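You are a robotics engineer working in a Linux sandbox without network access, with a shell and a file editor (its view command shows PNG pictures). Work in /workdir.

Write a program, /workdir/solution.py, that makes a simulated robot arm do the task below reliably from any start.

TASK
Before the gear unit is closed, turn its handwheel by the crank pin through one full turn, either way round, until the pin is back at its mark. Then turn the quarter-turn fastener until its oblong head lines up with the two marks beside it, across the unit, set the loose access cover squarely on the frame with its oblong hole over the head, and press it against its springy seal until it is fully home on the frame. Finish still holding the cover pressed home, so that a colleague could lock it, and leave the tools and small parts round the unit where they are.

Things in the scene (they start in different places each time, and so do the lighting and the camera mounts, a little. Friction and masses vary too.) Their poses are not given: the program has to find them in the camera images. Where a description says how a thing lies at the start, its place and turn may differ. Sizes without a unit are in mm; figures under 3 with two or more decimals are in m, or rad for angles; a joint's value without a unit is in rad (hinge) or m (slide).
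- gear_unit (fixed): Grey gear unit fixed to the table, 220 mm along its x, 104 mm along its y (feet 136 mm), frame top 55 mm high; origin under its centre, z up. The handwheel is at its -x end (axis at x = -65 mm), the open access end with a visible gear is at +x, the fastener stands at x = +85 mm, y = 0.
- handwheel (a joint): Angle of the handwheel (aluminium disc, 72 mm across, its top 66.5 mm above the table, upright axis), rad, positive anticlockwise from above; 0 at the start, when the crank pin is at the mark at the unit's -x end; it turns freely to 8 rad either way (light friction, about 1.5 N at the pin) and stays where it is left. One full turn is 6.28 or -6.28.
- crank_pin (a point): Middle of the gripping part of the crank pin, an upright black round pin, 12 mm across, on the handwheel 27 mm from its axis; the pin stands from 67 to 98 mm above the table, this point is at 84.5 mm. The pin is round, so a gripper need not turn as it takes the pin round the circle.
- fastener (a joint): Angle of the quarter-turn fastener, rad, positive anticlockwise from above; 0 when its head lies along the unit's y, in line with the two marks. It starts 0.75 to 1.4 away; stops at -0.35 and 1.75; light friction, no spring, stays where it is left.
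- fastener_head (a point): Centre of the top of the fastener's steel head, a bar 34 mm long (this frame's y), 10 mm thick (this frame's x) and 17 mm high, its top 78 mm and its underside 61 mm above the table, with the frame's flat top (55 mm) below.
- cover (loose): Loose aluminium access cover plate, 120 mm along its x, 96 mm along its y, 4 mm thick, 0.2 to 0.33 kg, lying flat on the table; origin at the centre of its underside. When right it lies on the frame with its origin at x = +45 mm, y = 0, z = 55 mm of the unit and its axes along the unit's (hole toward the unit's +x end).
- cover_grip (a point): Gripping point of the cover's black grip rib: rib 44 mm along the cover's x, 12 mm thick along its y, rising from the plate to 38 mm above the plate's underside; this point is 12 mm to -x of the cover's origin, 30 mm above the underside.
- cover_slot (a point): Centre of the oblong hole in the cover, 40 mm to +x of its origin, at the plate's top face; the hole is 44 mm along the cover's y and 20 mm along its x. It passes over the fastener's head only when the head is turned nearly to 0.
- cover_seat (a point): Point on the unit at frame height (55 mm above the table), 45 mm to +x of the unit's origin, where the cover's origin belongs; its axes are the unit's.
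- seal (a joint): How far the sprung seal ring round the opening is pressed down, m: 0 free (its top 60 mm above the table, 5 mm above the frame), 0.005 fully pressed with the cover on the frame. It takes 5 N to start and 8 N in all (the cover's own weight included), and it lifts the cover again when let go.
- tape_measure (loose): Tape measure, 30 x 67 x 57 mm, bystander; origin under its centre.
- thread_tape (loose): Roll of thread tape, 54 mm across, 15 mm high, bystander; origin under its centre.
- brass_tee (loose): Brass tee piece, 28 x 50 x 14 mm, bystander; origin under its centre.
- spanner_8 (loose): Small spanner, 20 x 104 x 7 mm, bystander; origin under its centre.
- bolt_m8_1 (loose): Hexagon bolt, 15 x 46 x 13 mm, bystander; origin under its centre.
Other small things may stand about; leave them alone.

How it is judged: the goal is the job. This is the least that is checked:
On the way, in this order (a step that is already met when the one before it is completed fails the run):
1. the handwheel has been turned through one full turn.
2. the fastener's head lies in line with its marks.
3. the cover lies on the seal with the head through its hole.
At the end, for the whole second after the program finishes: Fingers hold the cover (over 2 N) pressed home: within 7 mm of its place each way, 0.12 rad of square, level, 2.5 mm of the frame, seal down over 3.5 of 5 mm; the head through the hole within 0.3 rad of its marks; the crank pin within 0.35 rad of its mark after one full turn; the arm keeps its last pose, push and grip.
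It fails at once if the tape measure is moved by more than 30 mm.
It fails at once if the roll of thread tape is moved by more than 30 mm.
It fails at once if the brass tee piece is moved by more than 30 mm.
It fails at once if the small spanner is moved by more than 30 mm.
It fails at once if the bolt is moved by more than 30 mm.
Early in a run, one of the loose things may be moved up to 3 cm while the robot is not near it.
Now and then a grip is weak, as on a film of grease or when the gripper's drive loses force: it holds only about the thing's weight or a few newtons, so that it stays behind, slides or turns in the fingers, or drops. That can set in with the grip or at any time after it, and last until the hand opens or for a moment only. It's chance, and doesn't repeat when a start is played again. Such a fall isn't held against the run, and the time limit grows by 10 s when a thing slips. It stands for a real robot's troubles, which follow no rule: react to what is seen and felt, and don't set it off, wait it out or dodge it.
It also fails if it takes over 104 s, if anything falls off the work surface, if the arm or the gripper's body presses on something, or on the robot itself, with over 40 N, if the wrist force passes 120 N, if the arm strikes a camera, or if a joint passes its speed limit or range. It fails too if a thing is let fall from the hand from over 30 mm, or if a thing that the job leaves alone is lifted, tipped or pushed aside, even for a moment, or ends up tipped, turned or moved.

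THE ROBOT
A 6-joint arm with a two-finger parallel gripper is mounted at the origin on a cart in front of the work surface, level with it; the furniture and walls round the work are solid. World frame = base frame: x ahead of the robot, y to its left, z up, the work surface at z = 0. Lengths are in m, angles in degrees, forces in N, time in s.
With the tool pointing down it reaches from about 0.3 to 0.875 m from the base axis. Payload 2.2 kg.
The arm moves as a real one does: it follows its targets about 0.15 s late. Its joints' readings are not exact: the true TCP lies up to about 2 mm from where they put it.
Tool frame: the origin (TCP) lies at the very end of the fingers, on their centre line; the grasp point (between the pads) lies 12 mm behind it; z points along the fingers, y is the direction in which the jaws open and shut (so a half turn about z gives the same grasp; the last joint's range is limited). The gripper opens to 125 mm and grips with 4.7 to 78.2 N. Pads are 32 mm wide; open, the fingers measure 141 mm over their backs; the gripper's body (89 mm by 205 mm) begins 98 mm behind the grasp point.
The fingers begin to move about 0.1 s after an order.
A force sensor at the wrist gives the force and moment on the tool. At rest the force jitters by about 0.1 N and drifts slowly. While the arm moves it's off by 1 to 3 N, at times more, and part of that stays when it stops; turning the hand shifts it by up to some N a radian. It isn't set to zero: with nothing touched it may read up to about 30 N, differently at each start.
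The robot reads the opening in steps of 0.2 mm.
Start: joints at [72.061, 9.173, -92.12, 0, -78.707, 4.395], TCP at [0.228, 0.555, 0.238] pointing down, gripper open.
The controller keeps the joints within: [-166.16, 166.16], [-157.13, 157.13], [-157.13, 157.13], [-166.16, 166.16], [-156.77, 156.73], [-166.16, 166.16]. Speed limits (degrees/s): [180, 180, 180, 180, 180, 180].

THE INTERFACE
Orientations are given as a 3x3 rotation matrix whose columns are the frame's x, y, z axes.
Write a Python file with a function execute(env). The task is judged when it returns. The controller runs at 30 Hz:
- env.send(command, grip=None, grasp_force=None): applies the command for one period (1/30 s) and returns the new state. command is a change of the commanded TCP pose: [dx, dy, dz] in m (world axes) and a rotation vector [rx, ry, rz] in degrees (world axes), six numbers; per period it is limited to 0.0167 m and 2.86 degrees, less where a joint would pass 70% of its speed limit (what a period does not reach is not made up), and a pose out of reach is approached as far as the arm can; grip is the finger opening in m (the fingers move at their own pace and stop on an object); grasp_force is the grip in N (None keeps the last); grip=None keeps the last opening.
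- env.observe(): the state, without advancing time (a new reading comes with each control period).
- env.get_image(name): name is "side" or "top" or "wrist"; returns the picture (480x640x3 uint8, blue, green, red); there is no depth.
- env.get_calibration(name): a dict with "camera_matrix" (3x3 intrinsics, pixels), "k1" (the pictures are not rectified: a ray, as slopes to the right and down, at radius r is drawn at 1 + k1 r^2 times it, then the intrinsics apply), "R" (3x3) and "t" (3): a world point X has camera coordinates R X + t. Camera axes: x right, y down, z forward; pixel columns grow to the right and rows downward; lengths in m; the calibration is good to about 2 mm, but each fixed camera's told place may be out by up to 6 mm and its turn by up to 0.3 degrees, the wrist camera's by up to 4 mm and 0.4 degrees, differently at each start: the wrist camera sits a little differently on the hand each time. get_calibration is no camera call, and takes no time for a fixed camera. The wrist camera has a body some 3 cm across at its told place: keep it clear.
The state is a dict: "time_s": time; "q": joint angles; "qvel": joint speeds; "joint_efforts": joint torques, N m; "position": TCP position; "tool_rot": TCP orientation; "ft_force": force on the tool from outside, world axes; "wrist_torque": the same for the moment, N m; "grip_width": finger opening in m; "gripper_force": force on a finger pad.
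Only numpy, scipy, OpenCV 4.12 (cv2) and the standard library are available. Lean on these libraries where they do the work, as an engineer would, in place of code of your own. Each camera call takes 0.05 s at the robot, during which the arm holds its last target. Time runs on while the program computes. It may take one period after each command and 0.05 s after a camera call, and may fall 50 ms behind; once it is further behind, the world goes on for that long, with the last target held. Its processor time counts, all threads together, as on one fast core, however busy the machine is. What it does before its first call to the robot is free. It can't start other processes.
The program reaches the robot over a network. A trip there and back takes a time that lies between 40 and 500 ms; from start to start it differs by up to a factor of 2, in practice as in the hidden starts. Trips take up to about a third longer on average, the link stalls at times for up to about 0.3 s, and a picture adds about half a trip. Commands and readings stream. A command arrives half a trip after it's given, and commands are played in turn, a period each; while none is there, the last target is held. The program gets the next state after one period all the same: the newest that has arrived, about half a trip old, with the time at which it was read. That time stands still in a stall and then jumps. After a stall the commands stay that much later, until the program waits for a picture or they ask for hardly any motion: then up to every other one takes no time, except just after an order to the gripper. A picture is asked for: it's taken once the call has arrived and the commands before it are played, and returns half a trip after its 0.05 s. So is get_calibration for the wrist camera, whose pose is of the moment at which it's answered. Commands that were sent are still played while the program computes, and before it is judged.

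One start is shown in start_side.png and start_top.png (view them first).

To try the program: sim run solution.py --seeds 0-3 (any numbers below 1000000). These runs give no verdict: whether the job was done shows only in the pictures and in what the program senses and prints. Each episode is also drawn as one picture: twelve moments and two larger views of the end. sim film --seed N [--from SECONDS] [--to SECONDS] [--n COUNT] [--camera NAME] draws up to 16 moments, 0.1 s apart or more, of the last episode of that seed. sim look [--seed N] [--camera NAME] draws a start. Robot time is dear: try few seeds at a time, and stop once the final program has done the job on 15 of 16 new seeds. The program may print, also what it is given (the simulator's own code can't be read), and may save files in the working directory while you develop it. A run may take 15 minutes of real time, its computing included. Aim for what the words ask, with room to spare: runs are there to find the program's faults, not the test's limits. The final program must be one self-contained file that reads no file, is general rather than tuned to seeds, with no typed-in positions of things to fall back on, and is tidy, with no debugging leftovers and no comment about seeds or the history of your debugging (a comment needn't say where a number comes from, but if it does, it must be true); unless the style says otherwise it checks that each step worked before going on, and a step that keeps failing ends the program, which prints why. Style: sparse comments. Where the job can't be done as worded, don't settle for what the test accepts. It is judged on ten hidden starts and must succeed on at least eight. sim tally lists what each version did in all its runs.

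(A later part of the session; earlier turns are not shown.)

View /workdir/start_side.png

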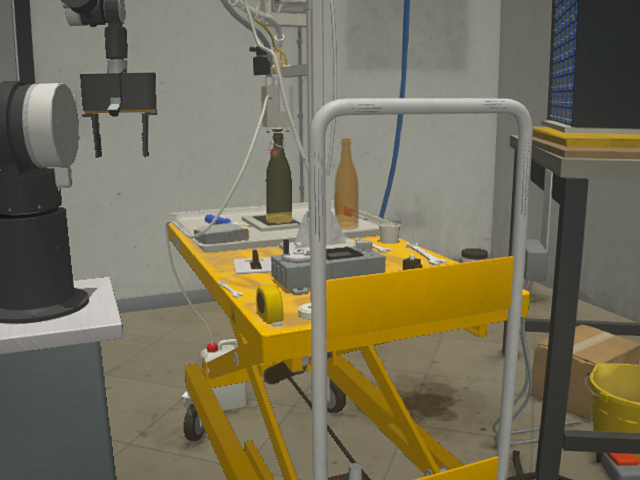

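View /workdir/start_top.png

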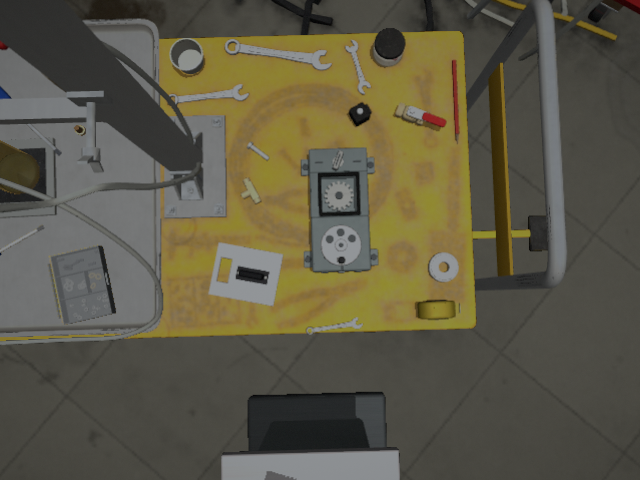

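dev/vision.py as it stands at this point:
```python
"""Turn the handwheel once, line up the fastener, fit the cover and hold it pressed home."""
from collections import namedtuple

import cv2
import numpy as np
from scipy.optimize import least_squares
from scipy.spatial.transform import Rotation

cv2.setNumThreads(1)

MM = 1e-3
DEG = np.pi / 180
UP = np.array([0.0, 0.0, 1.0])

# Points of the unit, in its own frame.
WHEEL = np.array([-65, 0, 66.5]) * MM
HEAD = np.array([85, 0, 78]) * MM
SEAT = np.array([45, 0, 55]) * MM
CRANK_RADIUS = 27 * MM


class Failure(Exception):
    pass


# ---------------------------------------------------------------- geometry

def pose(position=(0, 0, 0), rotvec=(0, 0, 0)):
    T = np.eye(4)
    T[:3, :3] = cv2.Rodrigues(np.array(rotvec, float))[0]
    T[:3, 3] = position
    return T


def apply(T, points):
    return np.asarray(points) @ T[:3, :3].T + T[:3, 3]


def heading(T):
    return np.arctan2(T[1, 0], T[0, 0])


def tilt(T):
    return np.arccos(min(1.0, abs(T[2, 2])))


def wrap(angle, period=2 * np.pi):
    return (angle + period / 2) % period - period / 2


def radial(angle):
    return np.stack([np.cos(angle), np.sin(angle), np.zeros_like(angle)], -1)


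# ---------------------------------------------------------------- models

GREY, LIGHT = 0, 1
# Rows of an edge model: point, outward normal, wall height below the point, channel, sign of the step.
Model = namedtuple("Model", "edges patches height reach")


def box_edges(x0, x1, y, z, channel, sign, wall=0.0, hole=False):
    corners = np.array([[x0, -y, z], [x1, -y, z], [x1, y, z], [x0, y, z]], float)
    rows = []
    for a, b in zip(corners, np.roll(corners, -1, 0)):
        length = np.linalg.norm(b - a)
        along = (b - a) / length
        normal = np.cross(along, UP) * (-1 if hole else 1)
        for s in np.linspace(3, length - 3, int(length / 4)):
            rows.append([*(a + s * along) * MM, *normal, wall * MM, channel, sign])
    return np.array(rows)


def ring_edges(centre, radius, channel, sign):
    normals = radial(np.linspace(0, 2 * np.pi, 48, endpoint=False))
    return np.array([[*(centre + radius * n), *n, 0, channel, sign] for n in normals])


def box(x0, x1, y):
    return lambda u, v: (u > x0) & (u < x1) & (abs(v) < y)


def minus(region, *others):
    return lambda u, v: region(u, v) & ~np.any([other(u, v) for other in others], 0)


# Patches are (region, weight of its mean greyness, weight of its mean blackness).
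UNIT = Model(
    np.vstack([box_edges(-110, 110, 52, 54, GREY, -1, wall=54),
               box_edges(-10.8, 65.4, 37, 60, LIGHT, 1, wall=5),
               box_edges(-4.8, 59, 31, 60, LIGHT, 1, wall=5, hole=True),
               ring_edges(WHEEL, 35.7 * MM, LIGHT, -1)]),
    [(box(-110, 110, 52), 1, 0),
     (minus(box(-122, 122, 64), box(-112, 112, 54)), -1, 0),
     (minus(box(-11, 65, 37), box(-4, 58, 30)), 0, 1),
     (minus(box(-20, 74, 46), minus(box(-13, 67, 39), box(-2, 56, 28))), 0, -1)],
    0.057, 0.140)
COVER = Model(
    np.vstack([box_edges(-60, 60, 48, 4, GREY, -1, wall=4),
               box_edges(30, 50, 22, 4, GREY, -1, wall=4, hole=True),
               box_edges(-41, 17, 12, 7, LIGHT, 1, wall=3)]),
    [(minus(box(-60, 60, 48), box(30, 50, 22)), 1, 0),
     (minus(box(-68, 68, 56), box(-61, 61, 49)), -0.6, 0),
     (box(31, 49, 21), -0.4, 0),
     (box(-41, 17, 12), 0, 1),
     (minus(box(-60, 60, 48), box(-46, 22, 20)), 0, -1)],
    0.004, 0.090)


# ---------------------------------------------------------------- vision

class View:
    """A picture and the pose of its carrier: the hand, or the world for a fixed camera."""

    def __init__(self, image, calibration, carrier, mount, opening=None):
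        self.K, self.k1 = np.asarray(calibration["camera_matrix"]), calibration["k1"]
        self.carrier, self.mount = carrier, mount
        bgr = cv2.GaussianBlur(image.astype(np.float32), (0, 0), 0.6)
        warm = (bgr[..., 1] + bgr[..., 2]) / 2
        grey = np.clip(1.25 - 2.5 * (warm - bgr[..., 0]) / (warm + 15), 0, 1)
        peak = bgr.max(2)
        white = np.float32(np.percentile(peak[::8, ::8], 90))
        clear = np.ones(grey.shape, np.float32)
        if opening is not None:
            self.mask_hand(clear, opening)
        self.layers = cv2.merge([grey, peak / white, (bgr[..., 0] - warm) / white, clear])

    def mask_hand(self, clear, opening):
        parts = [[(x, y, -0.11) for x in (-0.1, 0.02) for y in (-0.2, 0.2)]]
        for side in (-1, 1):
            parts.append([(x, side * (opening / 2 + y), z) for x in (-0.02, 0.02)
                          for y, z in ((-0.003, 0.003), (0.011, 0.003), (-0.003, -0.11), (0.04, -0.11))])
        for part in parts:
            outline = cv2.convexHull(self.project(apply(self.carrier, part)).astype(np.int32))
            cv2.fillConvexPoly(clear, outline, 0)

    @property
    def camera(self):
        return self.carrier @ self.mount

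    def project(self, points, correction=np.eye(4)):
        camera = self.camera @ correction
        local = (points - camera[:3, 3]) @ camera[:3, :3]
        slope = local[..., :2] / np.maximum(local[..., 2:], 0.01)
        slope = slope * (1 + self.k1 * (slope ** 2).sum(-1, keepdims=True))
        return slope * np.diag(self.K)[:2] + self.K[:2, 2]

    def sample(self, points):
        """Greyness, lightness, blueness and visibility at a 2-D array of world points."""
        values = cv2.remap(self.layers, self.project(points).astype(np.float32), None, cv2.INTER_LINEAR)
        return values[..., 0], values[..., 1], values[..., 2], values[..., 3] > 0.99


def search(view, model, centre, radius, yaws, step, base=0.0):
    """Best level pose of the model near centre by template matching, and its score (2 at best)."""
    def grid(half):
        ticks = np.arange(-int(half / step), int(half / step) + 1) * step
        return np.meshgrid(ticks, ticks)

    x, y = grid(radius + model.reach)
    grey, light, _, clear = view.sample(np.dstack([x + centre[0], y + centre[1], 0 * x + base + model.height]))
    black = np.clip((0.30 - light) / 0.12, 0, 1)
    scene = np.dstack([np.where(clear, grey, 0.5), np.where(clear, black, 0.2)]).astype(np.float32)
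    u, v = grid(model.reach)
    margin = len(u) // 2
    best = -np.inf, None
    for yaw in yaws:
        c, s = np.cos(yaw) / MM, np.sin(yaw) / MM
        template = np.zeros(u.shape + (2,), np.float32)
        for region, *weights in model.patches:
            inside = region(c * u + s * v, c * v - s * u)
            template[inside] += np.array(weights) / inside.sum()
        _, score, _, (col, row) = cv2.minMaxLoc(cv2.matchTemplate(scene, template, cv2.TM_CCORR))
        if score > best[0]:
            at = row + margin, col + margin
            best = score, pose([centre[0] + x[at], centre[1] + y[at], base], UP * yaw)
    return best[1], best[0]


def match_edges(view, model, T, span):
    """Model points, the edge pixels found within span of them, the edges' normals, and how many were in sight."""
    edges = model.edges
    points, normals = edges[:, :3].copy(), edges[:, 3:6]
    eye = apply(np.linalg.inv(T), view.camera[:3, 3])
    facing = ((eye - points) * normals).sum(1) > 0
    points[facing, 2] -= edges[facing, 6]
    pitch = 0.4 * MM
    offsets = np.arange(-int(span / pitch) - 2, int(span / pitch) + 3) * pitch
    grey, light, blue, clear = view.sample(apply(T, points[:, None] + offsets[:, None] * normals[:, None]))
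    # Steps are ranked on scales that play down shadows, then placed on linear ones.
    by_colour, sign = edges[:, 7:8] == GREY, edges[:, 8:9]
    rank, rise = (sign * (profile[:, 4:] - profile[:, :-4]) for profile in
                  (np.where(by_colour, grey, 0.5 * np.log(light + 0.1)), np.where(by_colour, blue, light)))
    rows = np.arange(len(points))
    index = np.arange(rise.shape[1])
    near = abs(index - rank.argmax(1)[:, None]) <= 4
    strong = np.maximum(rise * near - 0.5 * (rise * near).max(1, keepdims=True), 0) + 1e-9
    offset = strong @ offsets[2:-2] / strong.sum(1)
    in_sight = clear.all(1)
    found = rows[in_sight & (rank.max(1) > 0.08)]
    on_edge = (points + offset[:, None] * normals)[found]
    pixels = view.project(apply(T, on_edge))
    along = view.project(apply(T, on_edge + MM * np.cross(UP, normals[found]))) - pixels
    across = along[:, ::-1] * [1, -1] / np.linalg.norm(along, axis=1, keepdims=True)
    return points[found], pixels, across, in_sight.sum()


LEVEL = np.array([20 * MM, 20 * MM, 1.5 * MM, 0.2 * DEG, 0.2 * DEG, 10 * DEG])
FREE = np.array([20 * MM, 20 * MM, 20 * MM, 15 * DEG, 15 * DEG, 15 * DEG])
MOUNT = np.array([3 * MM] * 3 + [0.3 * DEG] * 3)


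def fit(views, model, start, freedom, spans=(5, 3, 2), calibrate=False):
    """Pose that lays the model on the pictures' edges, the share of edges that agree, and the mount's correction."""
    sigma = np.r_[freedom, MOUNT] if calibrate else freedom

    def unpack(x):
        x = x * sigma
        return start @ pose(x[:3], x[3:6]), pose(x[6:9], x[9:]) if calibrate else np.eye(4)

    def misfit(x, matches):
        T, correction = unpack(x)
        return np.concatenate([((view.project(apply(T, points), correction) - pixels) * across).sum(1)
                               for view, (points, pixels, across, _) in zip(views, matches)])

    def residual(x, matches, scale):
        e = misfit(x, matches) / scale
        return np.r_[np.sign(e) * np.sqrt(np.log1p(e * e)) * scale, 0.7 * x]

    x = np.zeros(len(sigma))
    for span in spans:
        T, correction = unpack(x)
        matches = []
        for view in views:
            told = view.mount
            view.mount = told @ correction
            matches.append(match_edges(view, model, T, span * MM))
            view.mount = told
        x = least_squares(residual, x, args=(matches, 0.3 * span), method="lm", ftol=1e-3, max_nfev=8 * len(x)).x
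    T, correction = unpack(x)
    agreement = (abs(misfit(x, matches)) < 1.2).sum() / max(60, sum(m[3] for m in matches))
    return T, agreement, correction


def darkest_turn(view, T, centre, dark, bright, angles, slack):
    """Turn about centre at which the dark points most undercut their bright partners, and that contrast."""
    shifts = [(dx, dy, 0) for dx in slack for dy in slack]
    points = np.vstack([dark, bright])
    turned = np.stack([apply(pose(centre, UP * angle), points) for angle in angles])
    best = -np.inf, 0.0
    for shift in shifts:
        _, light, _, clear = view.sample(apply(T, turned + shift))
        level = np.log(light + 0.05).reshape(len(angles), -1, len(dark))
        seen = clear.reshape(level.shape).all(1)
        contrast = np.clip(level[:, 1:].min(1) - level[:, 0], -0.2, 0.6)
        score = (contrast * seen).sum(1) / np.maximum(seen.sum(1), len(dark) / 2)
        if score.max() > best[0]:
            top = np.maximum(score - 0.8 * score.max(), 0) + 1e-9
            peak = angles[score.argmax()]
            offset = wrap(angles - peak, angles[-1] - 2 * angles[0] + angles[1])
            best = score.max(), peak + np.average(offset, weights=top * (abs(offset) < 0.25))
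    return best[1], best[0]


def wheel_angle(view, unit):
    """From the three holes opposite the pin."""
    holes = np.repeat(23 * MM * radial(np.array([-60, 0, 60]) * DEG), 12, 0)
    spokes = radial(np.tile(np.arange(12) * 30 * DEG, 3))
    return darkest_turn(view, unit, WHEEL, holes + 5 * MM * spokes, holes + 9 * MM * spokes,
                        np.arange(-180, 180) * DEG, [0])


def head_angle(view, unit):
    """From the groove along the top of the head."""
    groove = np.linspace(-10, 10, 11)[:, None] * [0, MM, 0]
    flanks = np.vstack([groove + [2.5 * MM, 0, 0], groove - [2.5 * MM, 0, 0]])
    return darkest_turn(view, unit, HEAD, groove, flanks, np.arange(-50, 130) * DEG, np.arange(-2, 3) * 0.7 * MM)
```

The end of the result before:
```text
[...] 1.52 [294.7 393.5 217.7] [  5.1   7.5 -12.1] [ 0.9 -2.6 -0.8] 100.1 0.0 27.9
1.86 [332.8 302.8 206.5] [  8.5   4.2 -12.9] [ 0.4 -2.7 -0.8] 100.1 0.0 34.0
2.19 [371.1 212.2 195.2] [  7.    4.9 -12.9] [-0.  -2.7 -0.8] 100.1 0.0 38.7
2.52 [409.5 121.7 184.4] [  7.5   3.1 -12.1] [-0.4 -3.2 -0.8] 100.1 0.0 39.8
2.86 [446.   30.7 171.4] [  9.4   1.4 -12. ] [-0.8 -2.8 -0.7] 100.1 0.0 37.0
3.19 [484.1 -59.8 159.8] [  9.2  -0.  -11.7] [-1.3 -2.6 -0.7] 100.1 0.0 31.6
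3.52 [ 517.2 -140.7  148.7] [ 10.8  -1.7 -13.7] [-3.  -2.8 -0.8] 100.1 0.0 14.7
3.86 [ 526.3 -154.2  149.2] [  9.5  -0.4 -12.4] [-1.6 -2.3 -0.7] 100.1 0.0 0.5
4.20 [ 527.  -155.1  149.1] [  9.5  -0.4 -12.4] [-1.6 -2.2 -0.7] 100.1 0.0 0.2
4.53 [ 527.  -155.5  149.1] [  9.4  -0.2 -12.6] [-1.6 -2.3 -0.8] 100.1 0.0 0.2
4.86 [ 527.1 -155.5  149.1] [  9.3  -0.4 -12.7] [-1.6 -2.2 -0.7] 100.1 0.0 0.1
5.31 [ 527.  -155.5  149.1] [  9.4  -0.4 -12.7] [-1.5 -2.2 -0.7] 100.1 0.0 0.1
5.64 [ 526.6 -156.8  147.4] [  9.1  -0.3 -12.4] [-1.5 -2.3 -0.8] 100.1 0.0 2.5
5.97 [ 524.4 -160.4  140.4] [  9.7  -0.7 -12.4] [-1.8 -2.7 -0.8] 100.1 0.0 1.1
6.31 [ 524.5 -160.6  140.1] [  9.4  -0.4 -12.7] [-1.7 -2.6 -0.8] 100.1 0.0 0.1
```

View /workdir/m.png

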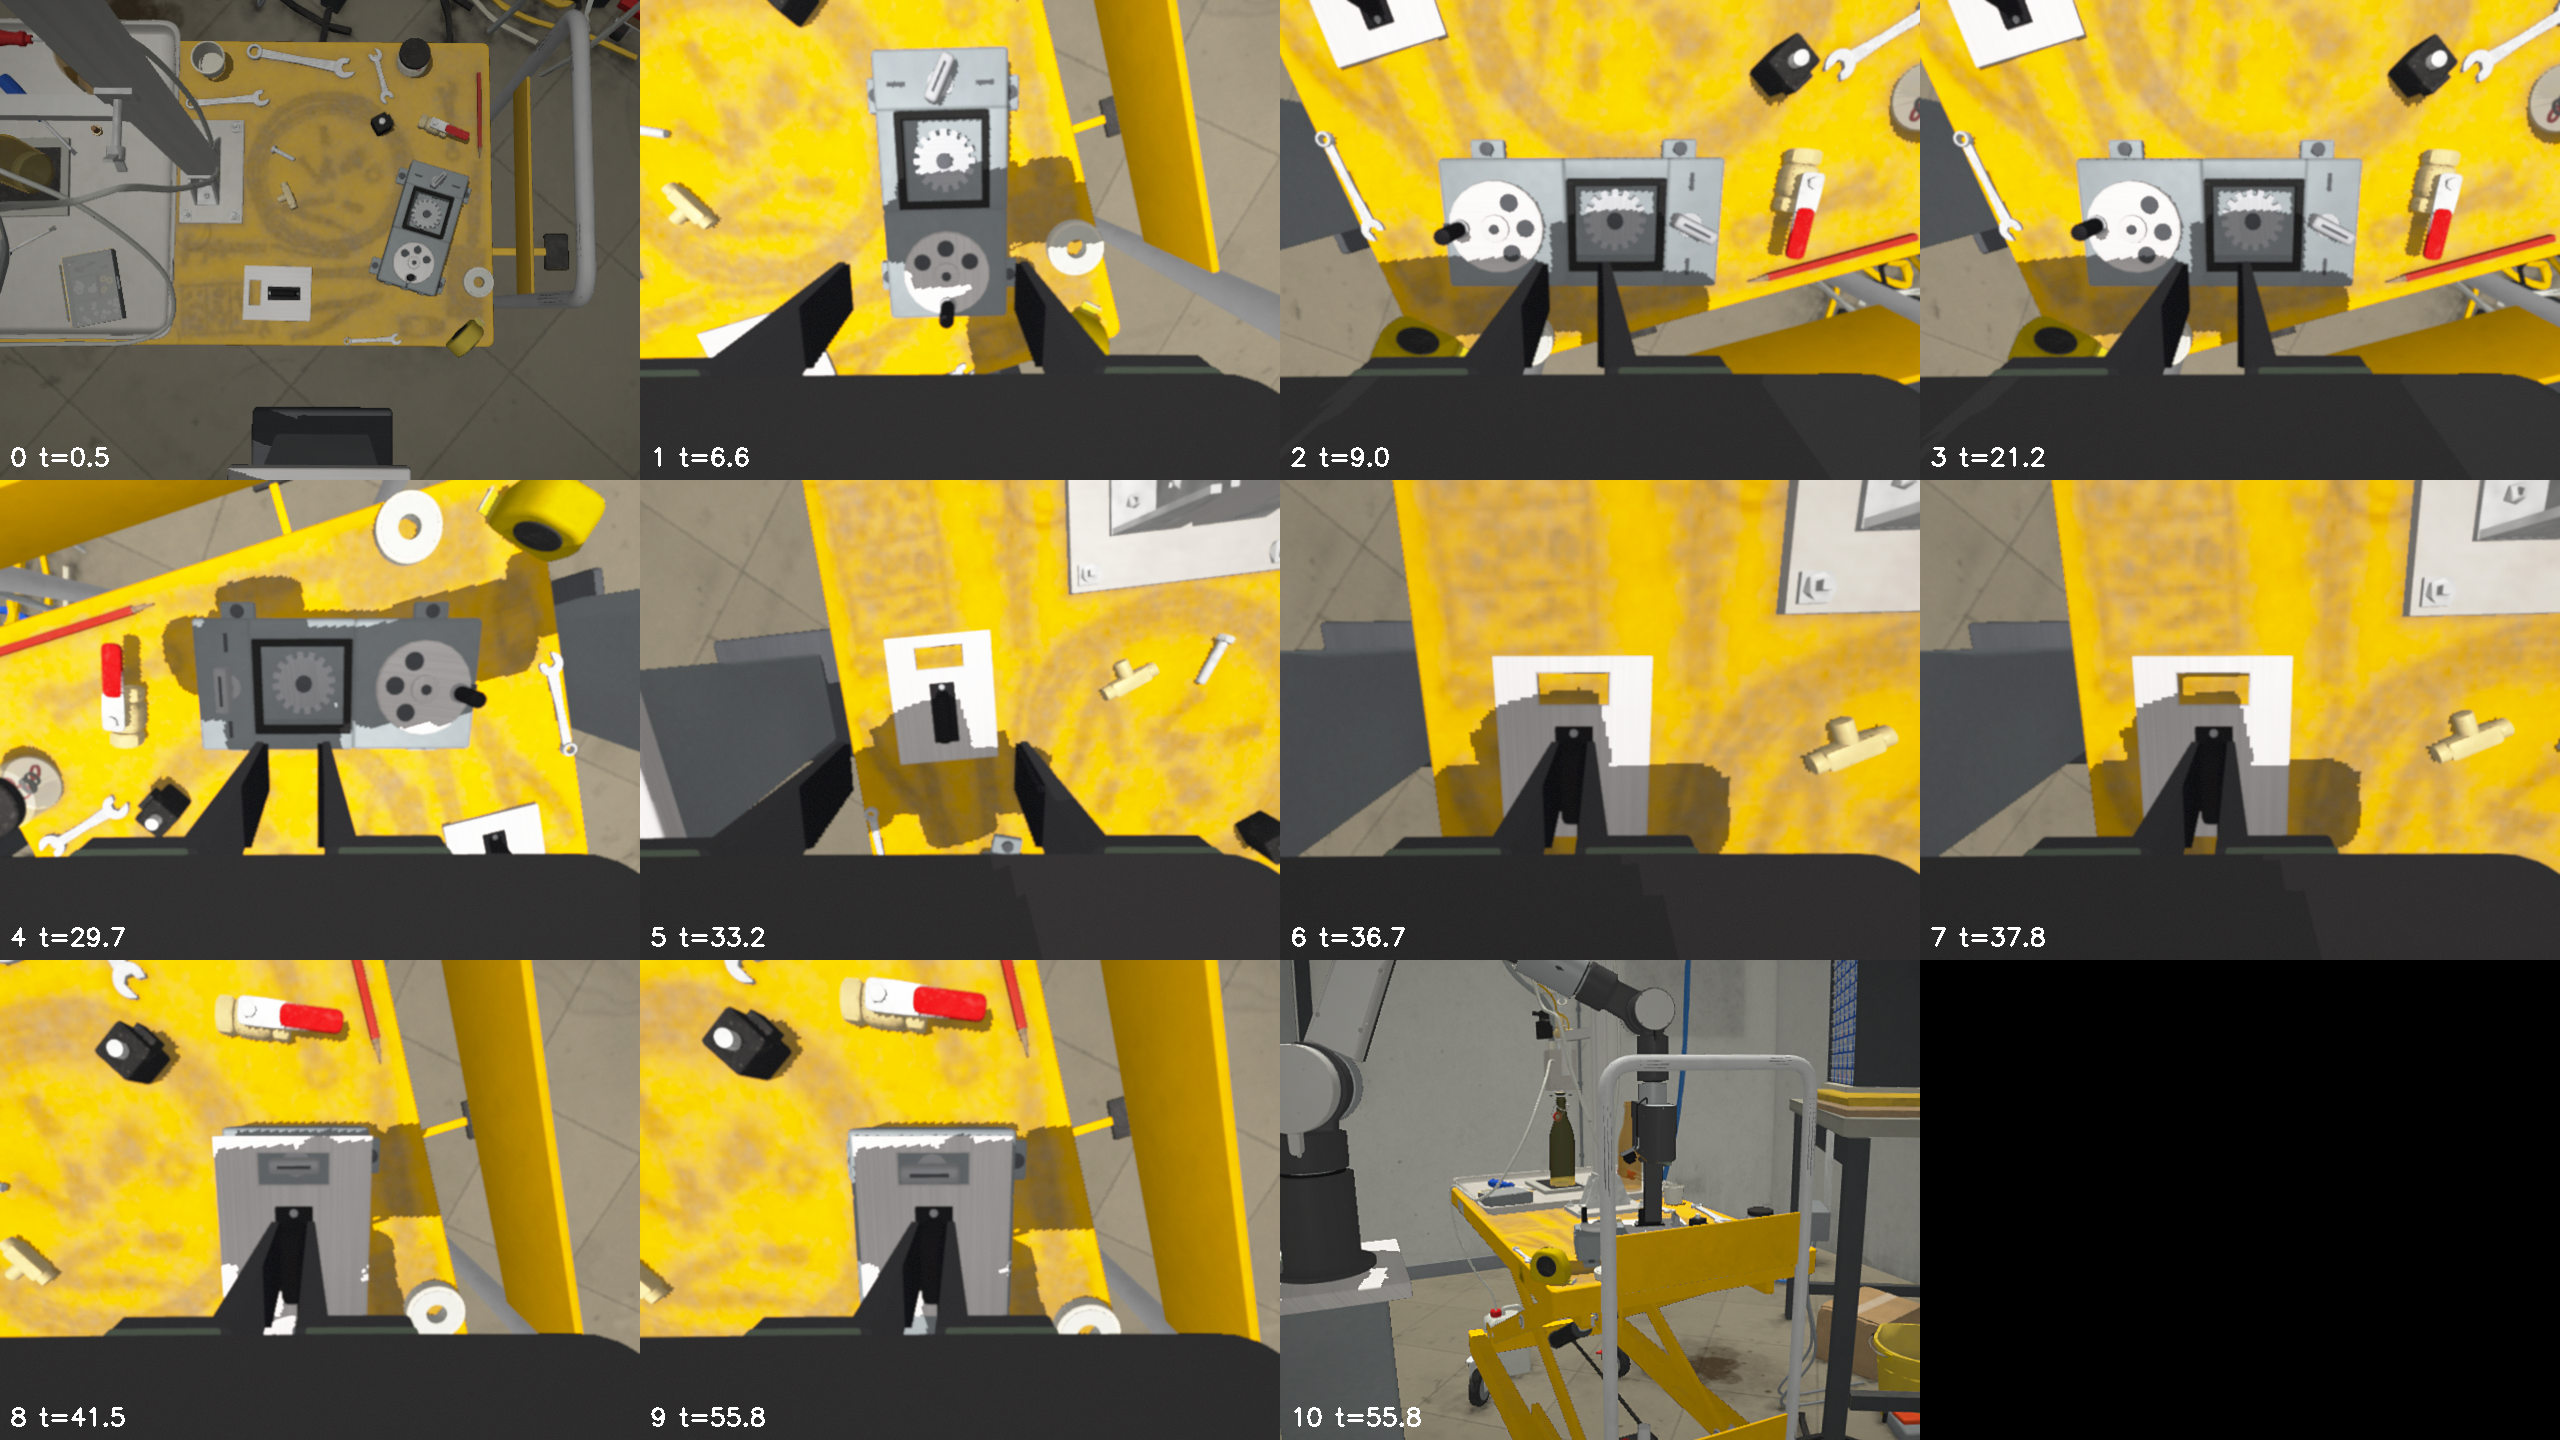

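```bash
cd /workdir; mkdir -p dev/tops; for s in $(seq 0 39); do f=$(sim look --seed $s --camera top | awk '{print $2}'); mv $f dev/tops/$s.png; done
cat > dev/t2.py <<'E'
import pickle,sys
exec(open('dev/vision.py').read()+open('dev/robot.py').read())
np.set_printoptions(precision=0,suppress=True,linewidth=200)
L,I,C=pickle.load(open('dev/rec/180300.pkl','rb'));c=C['top'][0]
ref=cv2.imread('dev/tops/0.png');sift=cv2.SIFT_create();k0,d0=sift.detectAndCompute(ref,None);o=[]
for s in range(40):
    im=cv2.imread(f'dev/tops/{s}.png');k,d=sift.detectAndCompute(im,None);m=cv2.BFMatcher(crossCheck=True).match(d,d0)
    A,_=cv2.estimateAffinePartial2D(np.float32([k[x.queryIdx].pt for x in m]),np.float32([k0[x.trainIdx].pt for x in m]),ransacReprojThreshold=2)
    im=cv2.warpAffine(im,A,(640,480));top=View(im,c,np.eye(4),camera_pose(c))
    U,a=search(top,UNIT,(.6,0),.3,np.arange(-180,180,6)*DEG,.004)
    V,b=search(top,COVER,(.6,0),.3,np.arange(-180,180,8)*DEG,.004)
    _,b2=search(top,COVER,(.6,0),.3,heading(V)+np.arange(30,331,8)*DEG,.004)
    print(s,U[:2,3]*1e3,round(heading(U)/DEG),round(a,2),'|',V[:2,3]*1e3,round(heading(V)/DEG),round(b,2),round(b2,2),'q6',round(wrist_turn(V)/DEG))
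    for T in (U,V):
        p=top.project(apply(T,[[0,0,0],[.06,0,0]])).astype(int);cv2.arrowedLine(im,tuple(p[0]),tuple(p[1]),(0,0,255),1)
    o.append(cv2.putText(im[110:360,160:510].copy(),str(s),(5,20),0,.7,(255,0,0),2))
cv2.imwrite('m.png',np.vstack([np.hstack(o[i:i+6]) for i in range(0,36,6)]))
E
python3 dev/t2.py
```

View /workdir/m.png

```text
0 [ 572. -176.] -18 1.24 | [456.  80.] 84 1.36 1.25 q6 74
1 [ 528. -112.] 18 1.26 | [508.  52.] -28 1.43 1.34 q6 -34
2 [572. -52.] -12 1.3 | [448. 160.] -4 1.31 1.02 q6 -24
3 [576. -92.] 6 1.1 | [476.  92.] 52 1.2 0.97 q6 41
4 [ 528. -136.] -12 1.08 | [464. 104.] -148 1.42 1.23 q6 -161
5 [ 560. -104.] -6 1.19 | [552.  36.] -44 1.17 1.04 q6 -48
6 [540. -32.] -6 0.69 | [480. 172.] -76 0.78 0.51 q6 -96
7 [596. -16.] -6 1.3 | [460. 160.] -68 1.34 1.1 q6 -87
8 [520. -76.] 12 1.13 | [460. 108.] 28 1.33 1.07 q6 15
9 [ 604. -112.] 6 1.15 | [448.  60.] -116 1.4 1.18 q6 -124
10 [ 572. -152.] -12 1.07 | [ 896. -156.] 132 0.78 0.73 q6 142
11 [ 504. -124.] -18 1.26 | [440. 212.] 172 1.33 1.23 q6 146
12 [ 604. -164.] -12 1.23 | [500.  16.] -100 1.27 1.1 q6 -102
13 [ 588. -108.] -12 0.72 | [484. 148.] -60 0.76 0.54 q6 -77
14 [ 568. -104.] 12 1.31 | [536.  64.] 124 1.36 1.13 q6 117
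15 [528. -52.] -18 0.7 | [460. 140.] 92 0.65 0.61 q6 75
16 [592. -80.] -6 1.19 | [444. 184.] 4 1.36 1.12 q6 -19
17 [ 536. -112.] -6 0.74 | [468.  72.] 60 0.83 0.65 q6 51
18 [ 564. -116.] -12 1.24 | [464. 160.] 44 1.4 1.21 q6 25
19 [572. -72.] -12 1.07 | [ 896. -160.] 132 0.88 0.83 q6 142
20 [ 512. -144.] 0 0.91 | [528.  44.] 116 1.57 1.28 q6 111
21 [548. -20.] -12 0.69 | [476. 184.] -76 0.69 0.48 q6 -97
22 [ 580. -132.] 6 1.19 | [448.  80.] 92 1.22 1.08 q6 82
23 [ 560. -136.] -12 1.45 | [476.  96.] -156 1.52 1.34 q6 -167
24 [572. -84.] 0 1.18 | [472.  84.] 156 1.37 1.08 q6 146
25 [ 592. -132.] -6 0.69 | [488.  48.] 124 0.77 0.57 q6 118
26 [588. -92.] 6 0.77 | [476. 120.] 172 0.82 0.69 q6 158
27 [ 520. -112.] -6 1.3 | [588.  48.] 92 1.41 1.24 q6 87
28 [ 592. -144.] -18 1.27 | [552.  32.] -36 1.34 1.17 q6 -39
29 [552.   4.] -6 1.23 | [464. 172.] -164 1.42 1.26 q6 176
30 [588. -88.] 6 1.04 | [464. 144.] 36 0.88 0.81 q6 19
31 [ 604. -128.] 0 1.2 | [496.  32.] 36 1.12 0.98 q6 32
32 [ 524. -148.] -6 1.17 | [500.  60.] 156 1.34 1.06 q6 149
33 [588. -48.] -6 1.13 | [480. 192.] 100 1.4 1.29 q6 78
34 [ 572. -116.] -174 0.71 | [440. 172.] -84 0.71 0.55 q6 -105
35 [564. -32.] -162 0.71 | [456. 168.] -36 0.76 0.5 q6 -56
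36 [532. -68.] -180 0.78 | [452. 120.] -92 0.85 0.63 q6 -107
37 [528. -32.] 6 1.19 | [476. 140.] 44 1.39 1.23 q6 28
38 [568. -32.] 6 0.74 | [440. 188.] -76 0.89 0.64 q6 -99
39 [ 596. -136.] -6 1.13 | [464. 116.] -132 1.36 1.14 q6 -146
```

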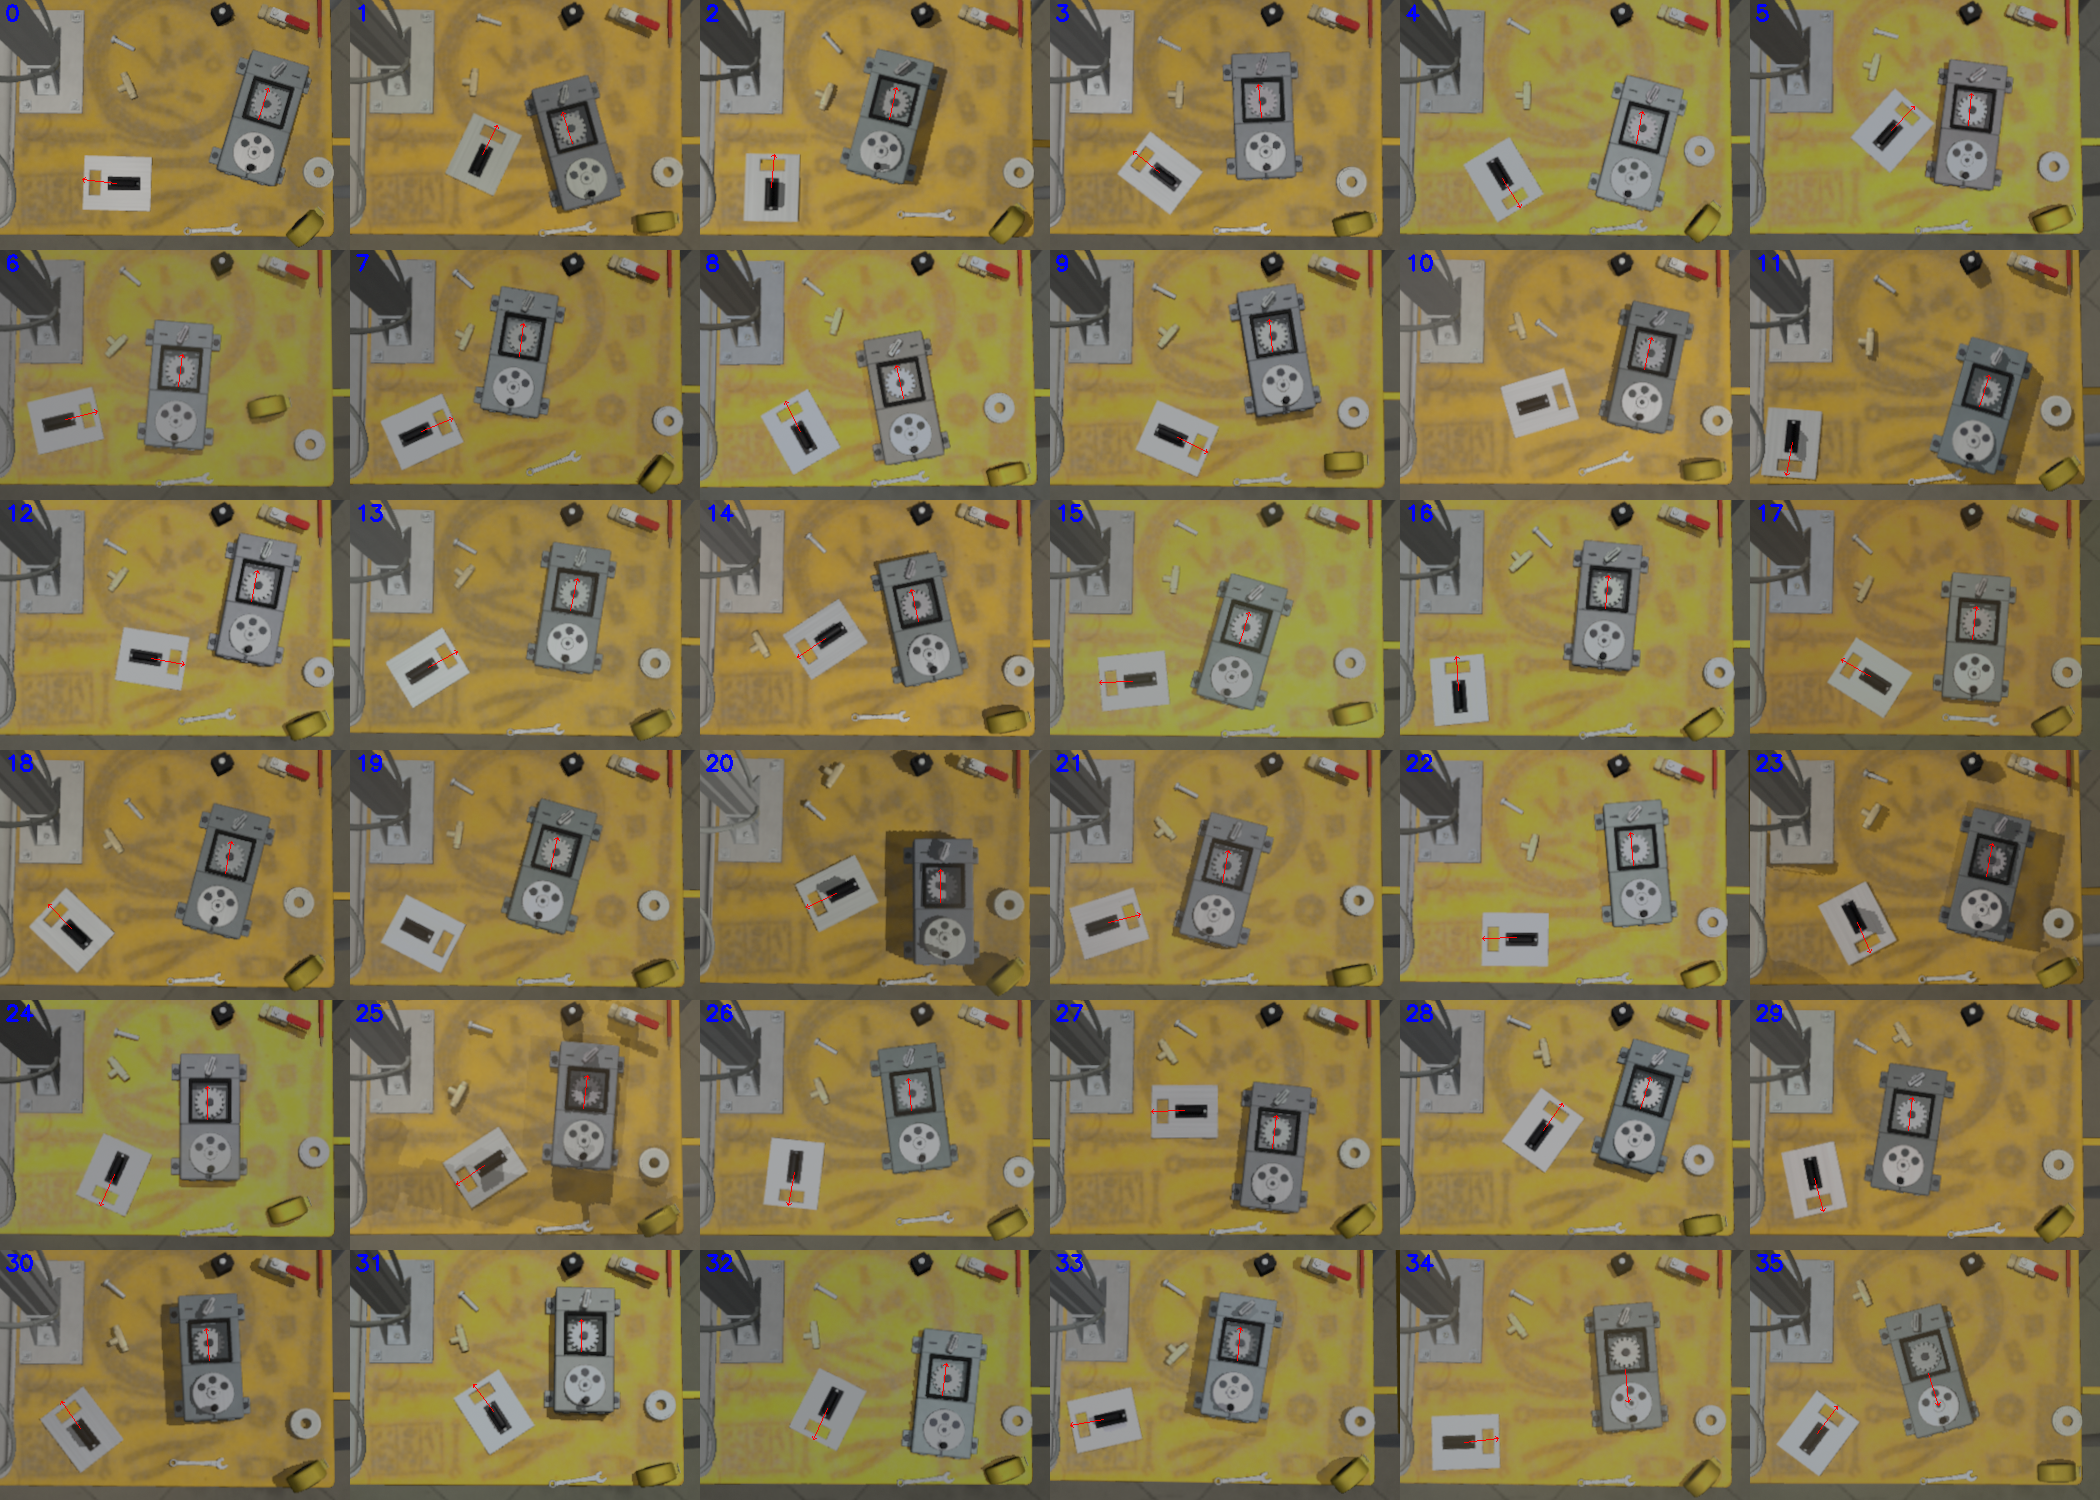

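```bash
cd /workdir; python3 - <<'E'
s=open('dev/vision.py').read()
old=s[s.index("        bgr = cv2.GaussianBlur"):s.index("        clear = np.ones")]
new='''        black, white = np.percentile(image[::3, ::3].max(2), [0.3, 90]).astype(np.float32)
        bgr = np.maximum(cv2.GaussianBlur(image.astype(np.float32), (0, 0), 0.6) - 0.8 * black, 0) / (white - black)
        warm = (bgr[..., 1] + bgr[..., 2]) / 2
        grey = np.clip(1.25 - 2.5 * (warm - bgr[..., 0]) / (warm + 0.08), 0, 1)
'''
s=s.replace(old,new).replace("cv2.merge([grey, peak / white, (bgr[..., 0] - warm) / white, clear])","cv2.merge([grey, bgr.max(2), bgr[..., 0] - warm, clear])")
s=s.replace("(0.30 - light) / 0.12","(0.36 - light) / 0.18")
open('dev/vision.py','w').write(s)
t=open('dev/t2.py').read()
t=t.replace("    print(s,U","    _,a2=search(top,UNIT,(.6,0),.3,heading(U)+np.arange(30,331,6)*DEG,.004)\n    _,b3=search(top,COVER,(.88,-.1),.15,np.arange(0,360,8)*DEG,.004)\n    print(s,U").replace("round(a,2),","round(a,2),round(a2,2),").replace("round(b2,2),","round(b2,2),round(b3,2),")
open('dev/t2.py','w').write(t)
E
python3 dev/t2.py
```

```text
0 [ 572. -176.] -18 1.54 1.23 | [456.  80.] 84 1.57 1.41 1.25 q6 74
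1 [ 528. -112.] 18 1.36 1.08 | [508.  52.] -28 1.48 1.38 0.94 q6 -34
2 [572. -52.] -12 1.39 1.05 | [448. 160.] -4 1.39 1.11 0.96 q6 -24
3 [576. -92.] 6 1.19 0.92 | [476.  92.] 52 1.27 1.04 0.95 q6 41
4 [ 528. -136.] -18 1.17 0.94 | [464. 104.] -148 1.47 1.27 1.0 q6 -161
5 [ 560. -104.] -6 1.3 1.02 | [552.  36.] -44 1.25 1.11 1.03 q6 -48
6 [540. -32.] -6 0.72 0.71 | [480. 172.] -76 0.92 0.65 1.0 q6 -96
7 [596. -16.] -6 1.38 1.05 | [460. 160.] -68 1.41 1.17 1.01 q6 -87
8 [520. -76.] 12 1.24 0.97 | [460. 108.] 28 1.39 1.13 1.04 q6 15
9 [ 604. -112.] 6 1.24 1.05 | [448.  60.] -116 1.48 1.25 1.05 q6 -124
10 [ 572. -152.] -12 1.23 0.92 | [ 896. -156.] 132 0.92 0.88 0.91 q6 142
11 [ 504. -124.] -18 1.36 1.1 | [440. 212.] 172 1.36 1.24 0.99 q6 146
12 [ 604. -164.] -12 1.3 1.11 | [500.  16.] -100 1.33 1.15 1.02 q6 -102
13 [ 588. -108.] -12 0.82 0.73 | [484. 148.] -60 0.8 0.61 0.83 q6 -77
14 [ 568. -104.] 12 1.4 1.08 | [536.  64.] 124 1.44 1.2 1.01 q6 117
15 [528. -52.] -18 0.73 0.71 | [460. 140.] 92 0.67 0.62 0.93 q6 75
16 [592. -80.] -6 1.31 0.97 | [444. 184.] 4 1.42 1.17 0.98 q6 -19
17 [ 536. -112.] -6 0.83 0.76 | [468.  72.] 60 0.9 0.73 0.93 q6 51
18 [ 564. -116.] -12 1.49 1.13 | [464. 160.] 44 1.54 1.32 1.24 q6 25
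19 [572. -72.] -12 1.21 0.92 | [ 896. -160.] 132 1.01 0.96 1.02 q6 142
20 [ 512. -144.] 0 1.07 0.78 | [528.  44.] 116 1.63 1.33 0.92 q6 111
21 [548. -20.] -12 0.78 0.7 | [476. 184.] -76 0.72 0.5 0.82 q6 -97
22 [ 580. -132.] 6 1.28 0.98 | [448.  80.] 92 1.29 1.14 0.96 q6 82
23 [ 560. -136.] -12 1.52 1.25 | [476.  96.] -156 1.56 1.39 0.95 q6 -167
24 [572. -84.] 0 1.28 0.94 | [472.  84.] 156 1.43 1.13 1.0 q6 146
25 [ 592. -128.] -6 0.79 0.7 | [488.  48.] 124 0.82 0.61 0.76 q6 118
26 [588. -92.] 6 0.98 0.72 | [476. 120.] 172 0.97 0.83 0.92 q6 158
27 [ 520. -112.] -6 1.42 1.06 | [588.  48.] 92 1.45 1.27 0.97 q6 87
28 [ 592. -144.] -18 1.37 1.02 | [552.  32.] -36 1.41 1.22 1.02 q6 -39
29 [552.   4.] -6 1.31 1.08 | [464. 172.] -164 1.45 1.3 0.97 q6 176
30 [588. -88.] 6 1.17 0.88 | [464. 144.] 36 1.08 0.96 0.96 q6 19
31 [ 600. -128.] 0 1.3 1.06 | [496.  32.] 36 1.22 1.07 1.01 q6 32
32 [ 524. -148.] -6 1.27 1.02 | [500.  60.] 156 1.4 1.12 1.04 q6 149
33 [588. -48.] -6 1.24 0.84 | [480. 192.] 100 1.45 1.32 1.01 q6 78
34 [ 572. -116.] 6 0.72 0.72 | [440. 172.] -84 0.72 0.55 0.83 q6 -105
35 [564. -32.] 18 0.73 0.73 | [456. 168.] -36 0.77 0.51 0.63 q6 -56
36 [532. -68.] 0 0.86 0.76 | [452. 120.] -92 1.03 0.83 1.07 q6 -107
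37 [528. -32.] 6 1.4 1.08 | [476. 140.] 44 1.47 1.32 1.06 q6 28
38 [568. -32.] 6 0.9 0.74 | [440. 188.] -76 1.08 0.82 0.92 q6 -99
39 [ 596. -136.] -6 1.24 0.85 | [464. 116.] -132 1.43 1.2 0.94 q6 -146
```

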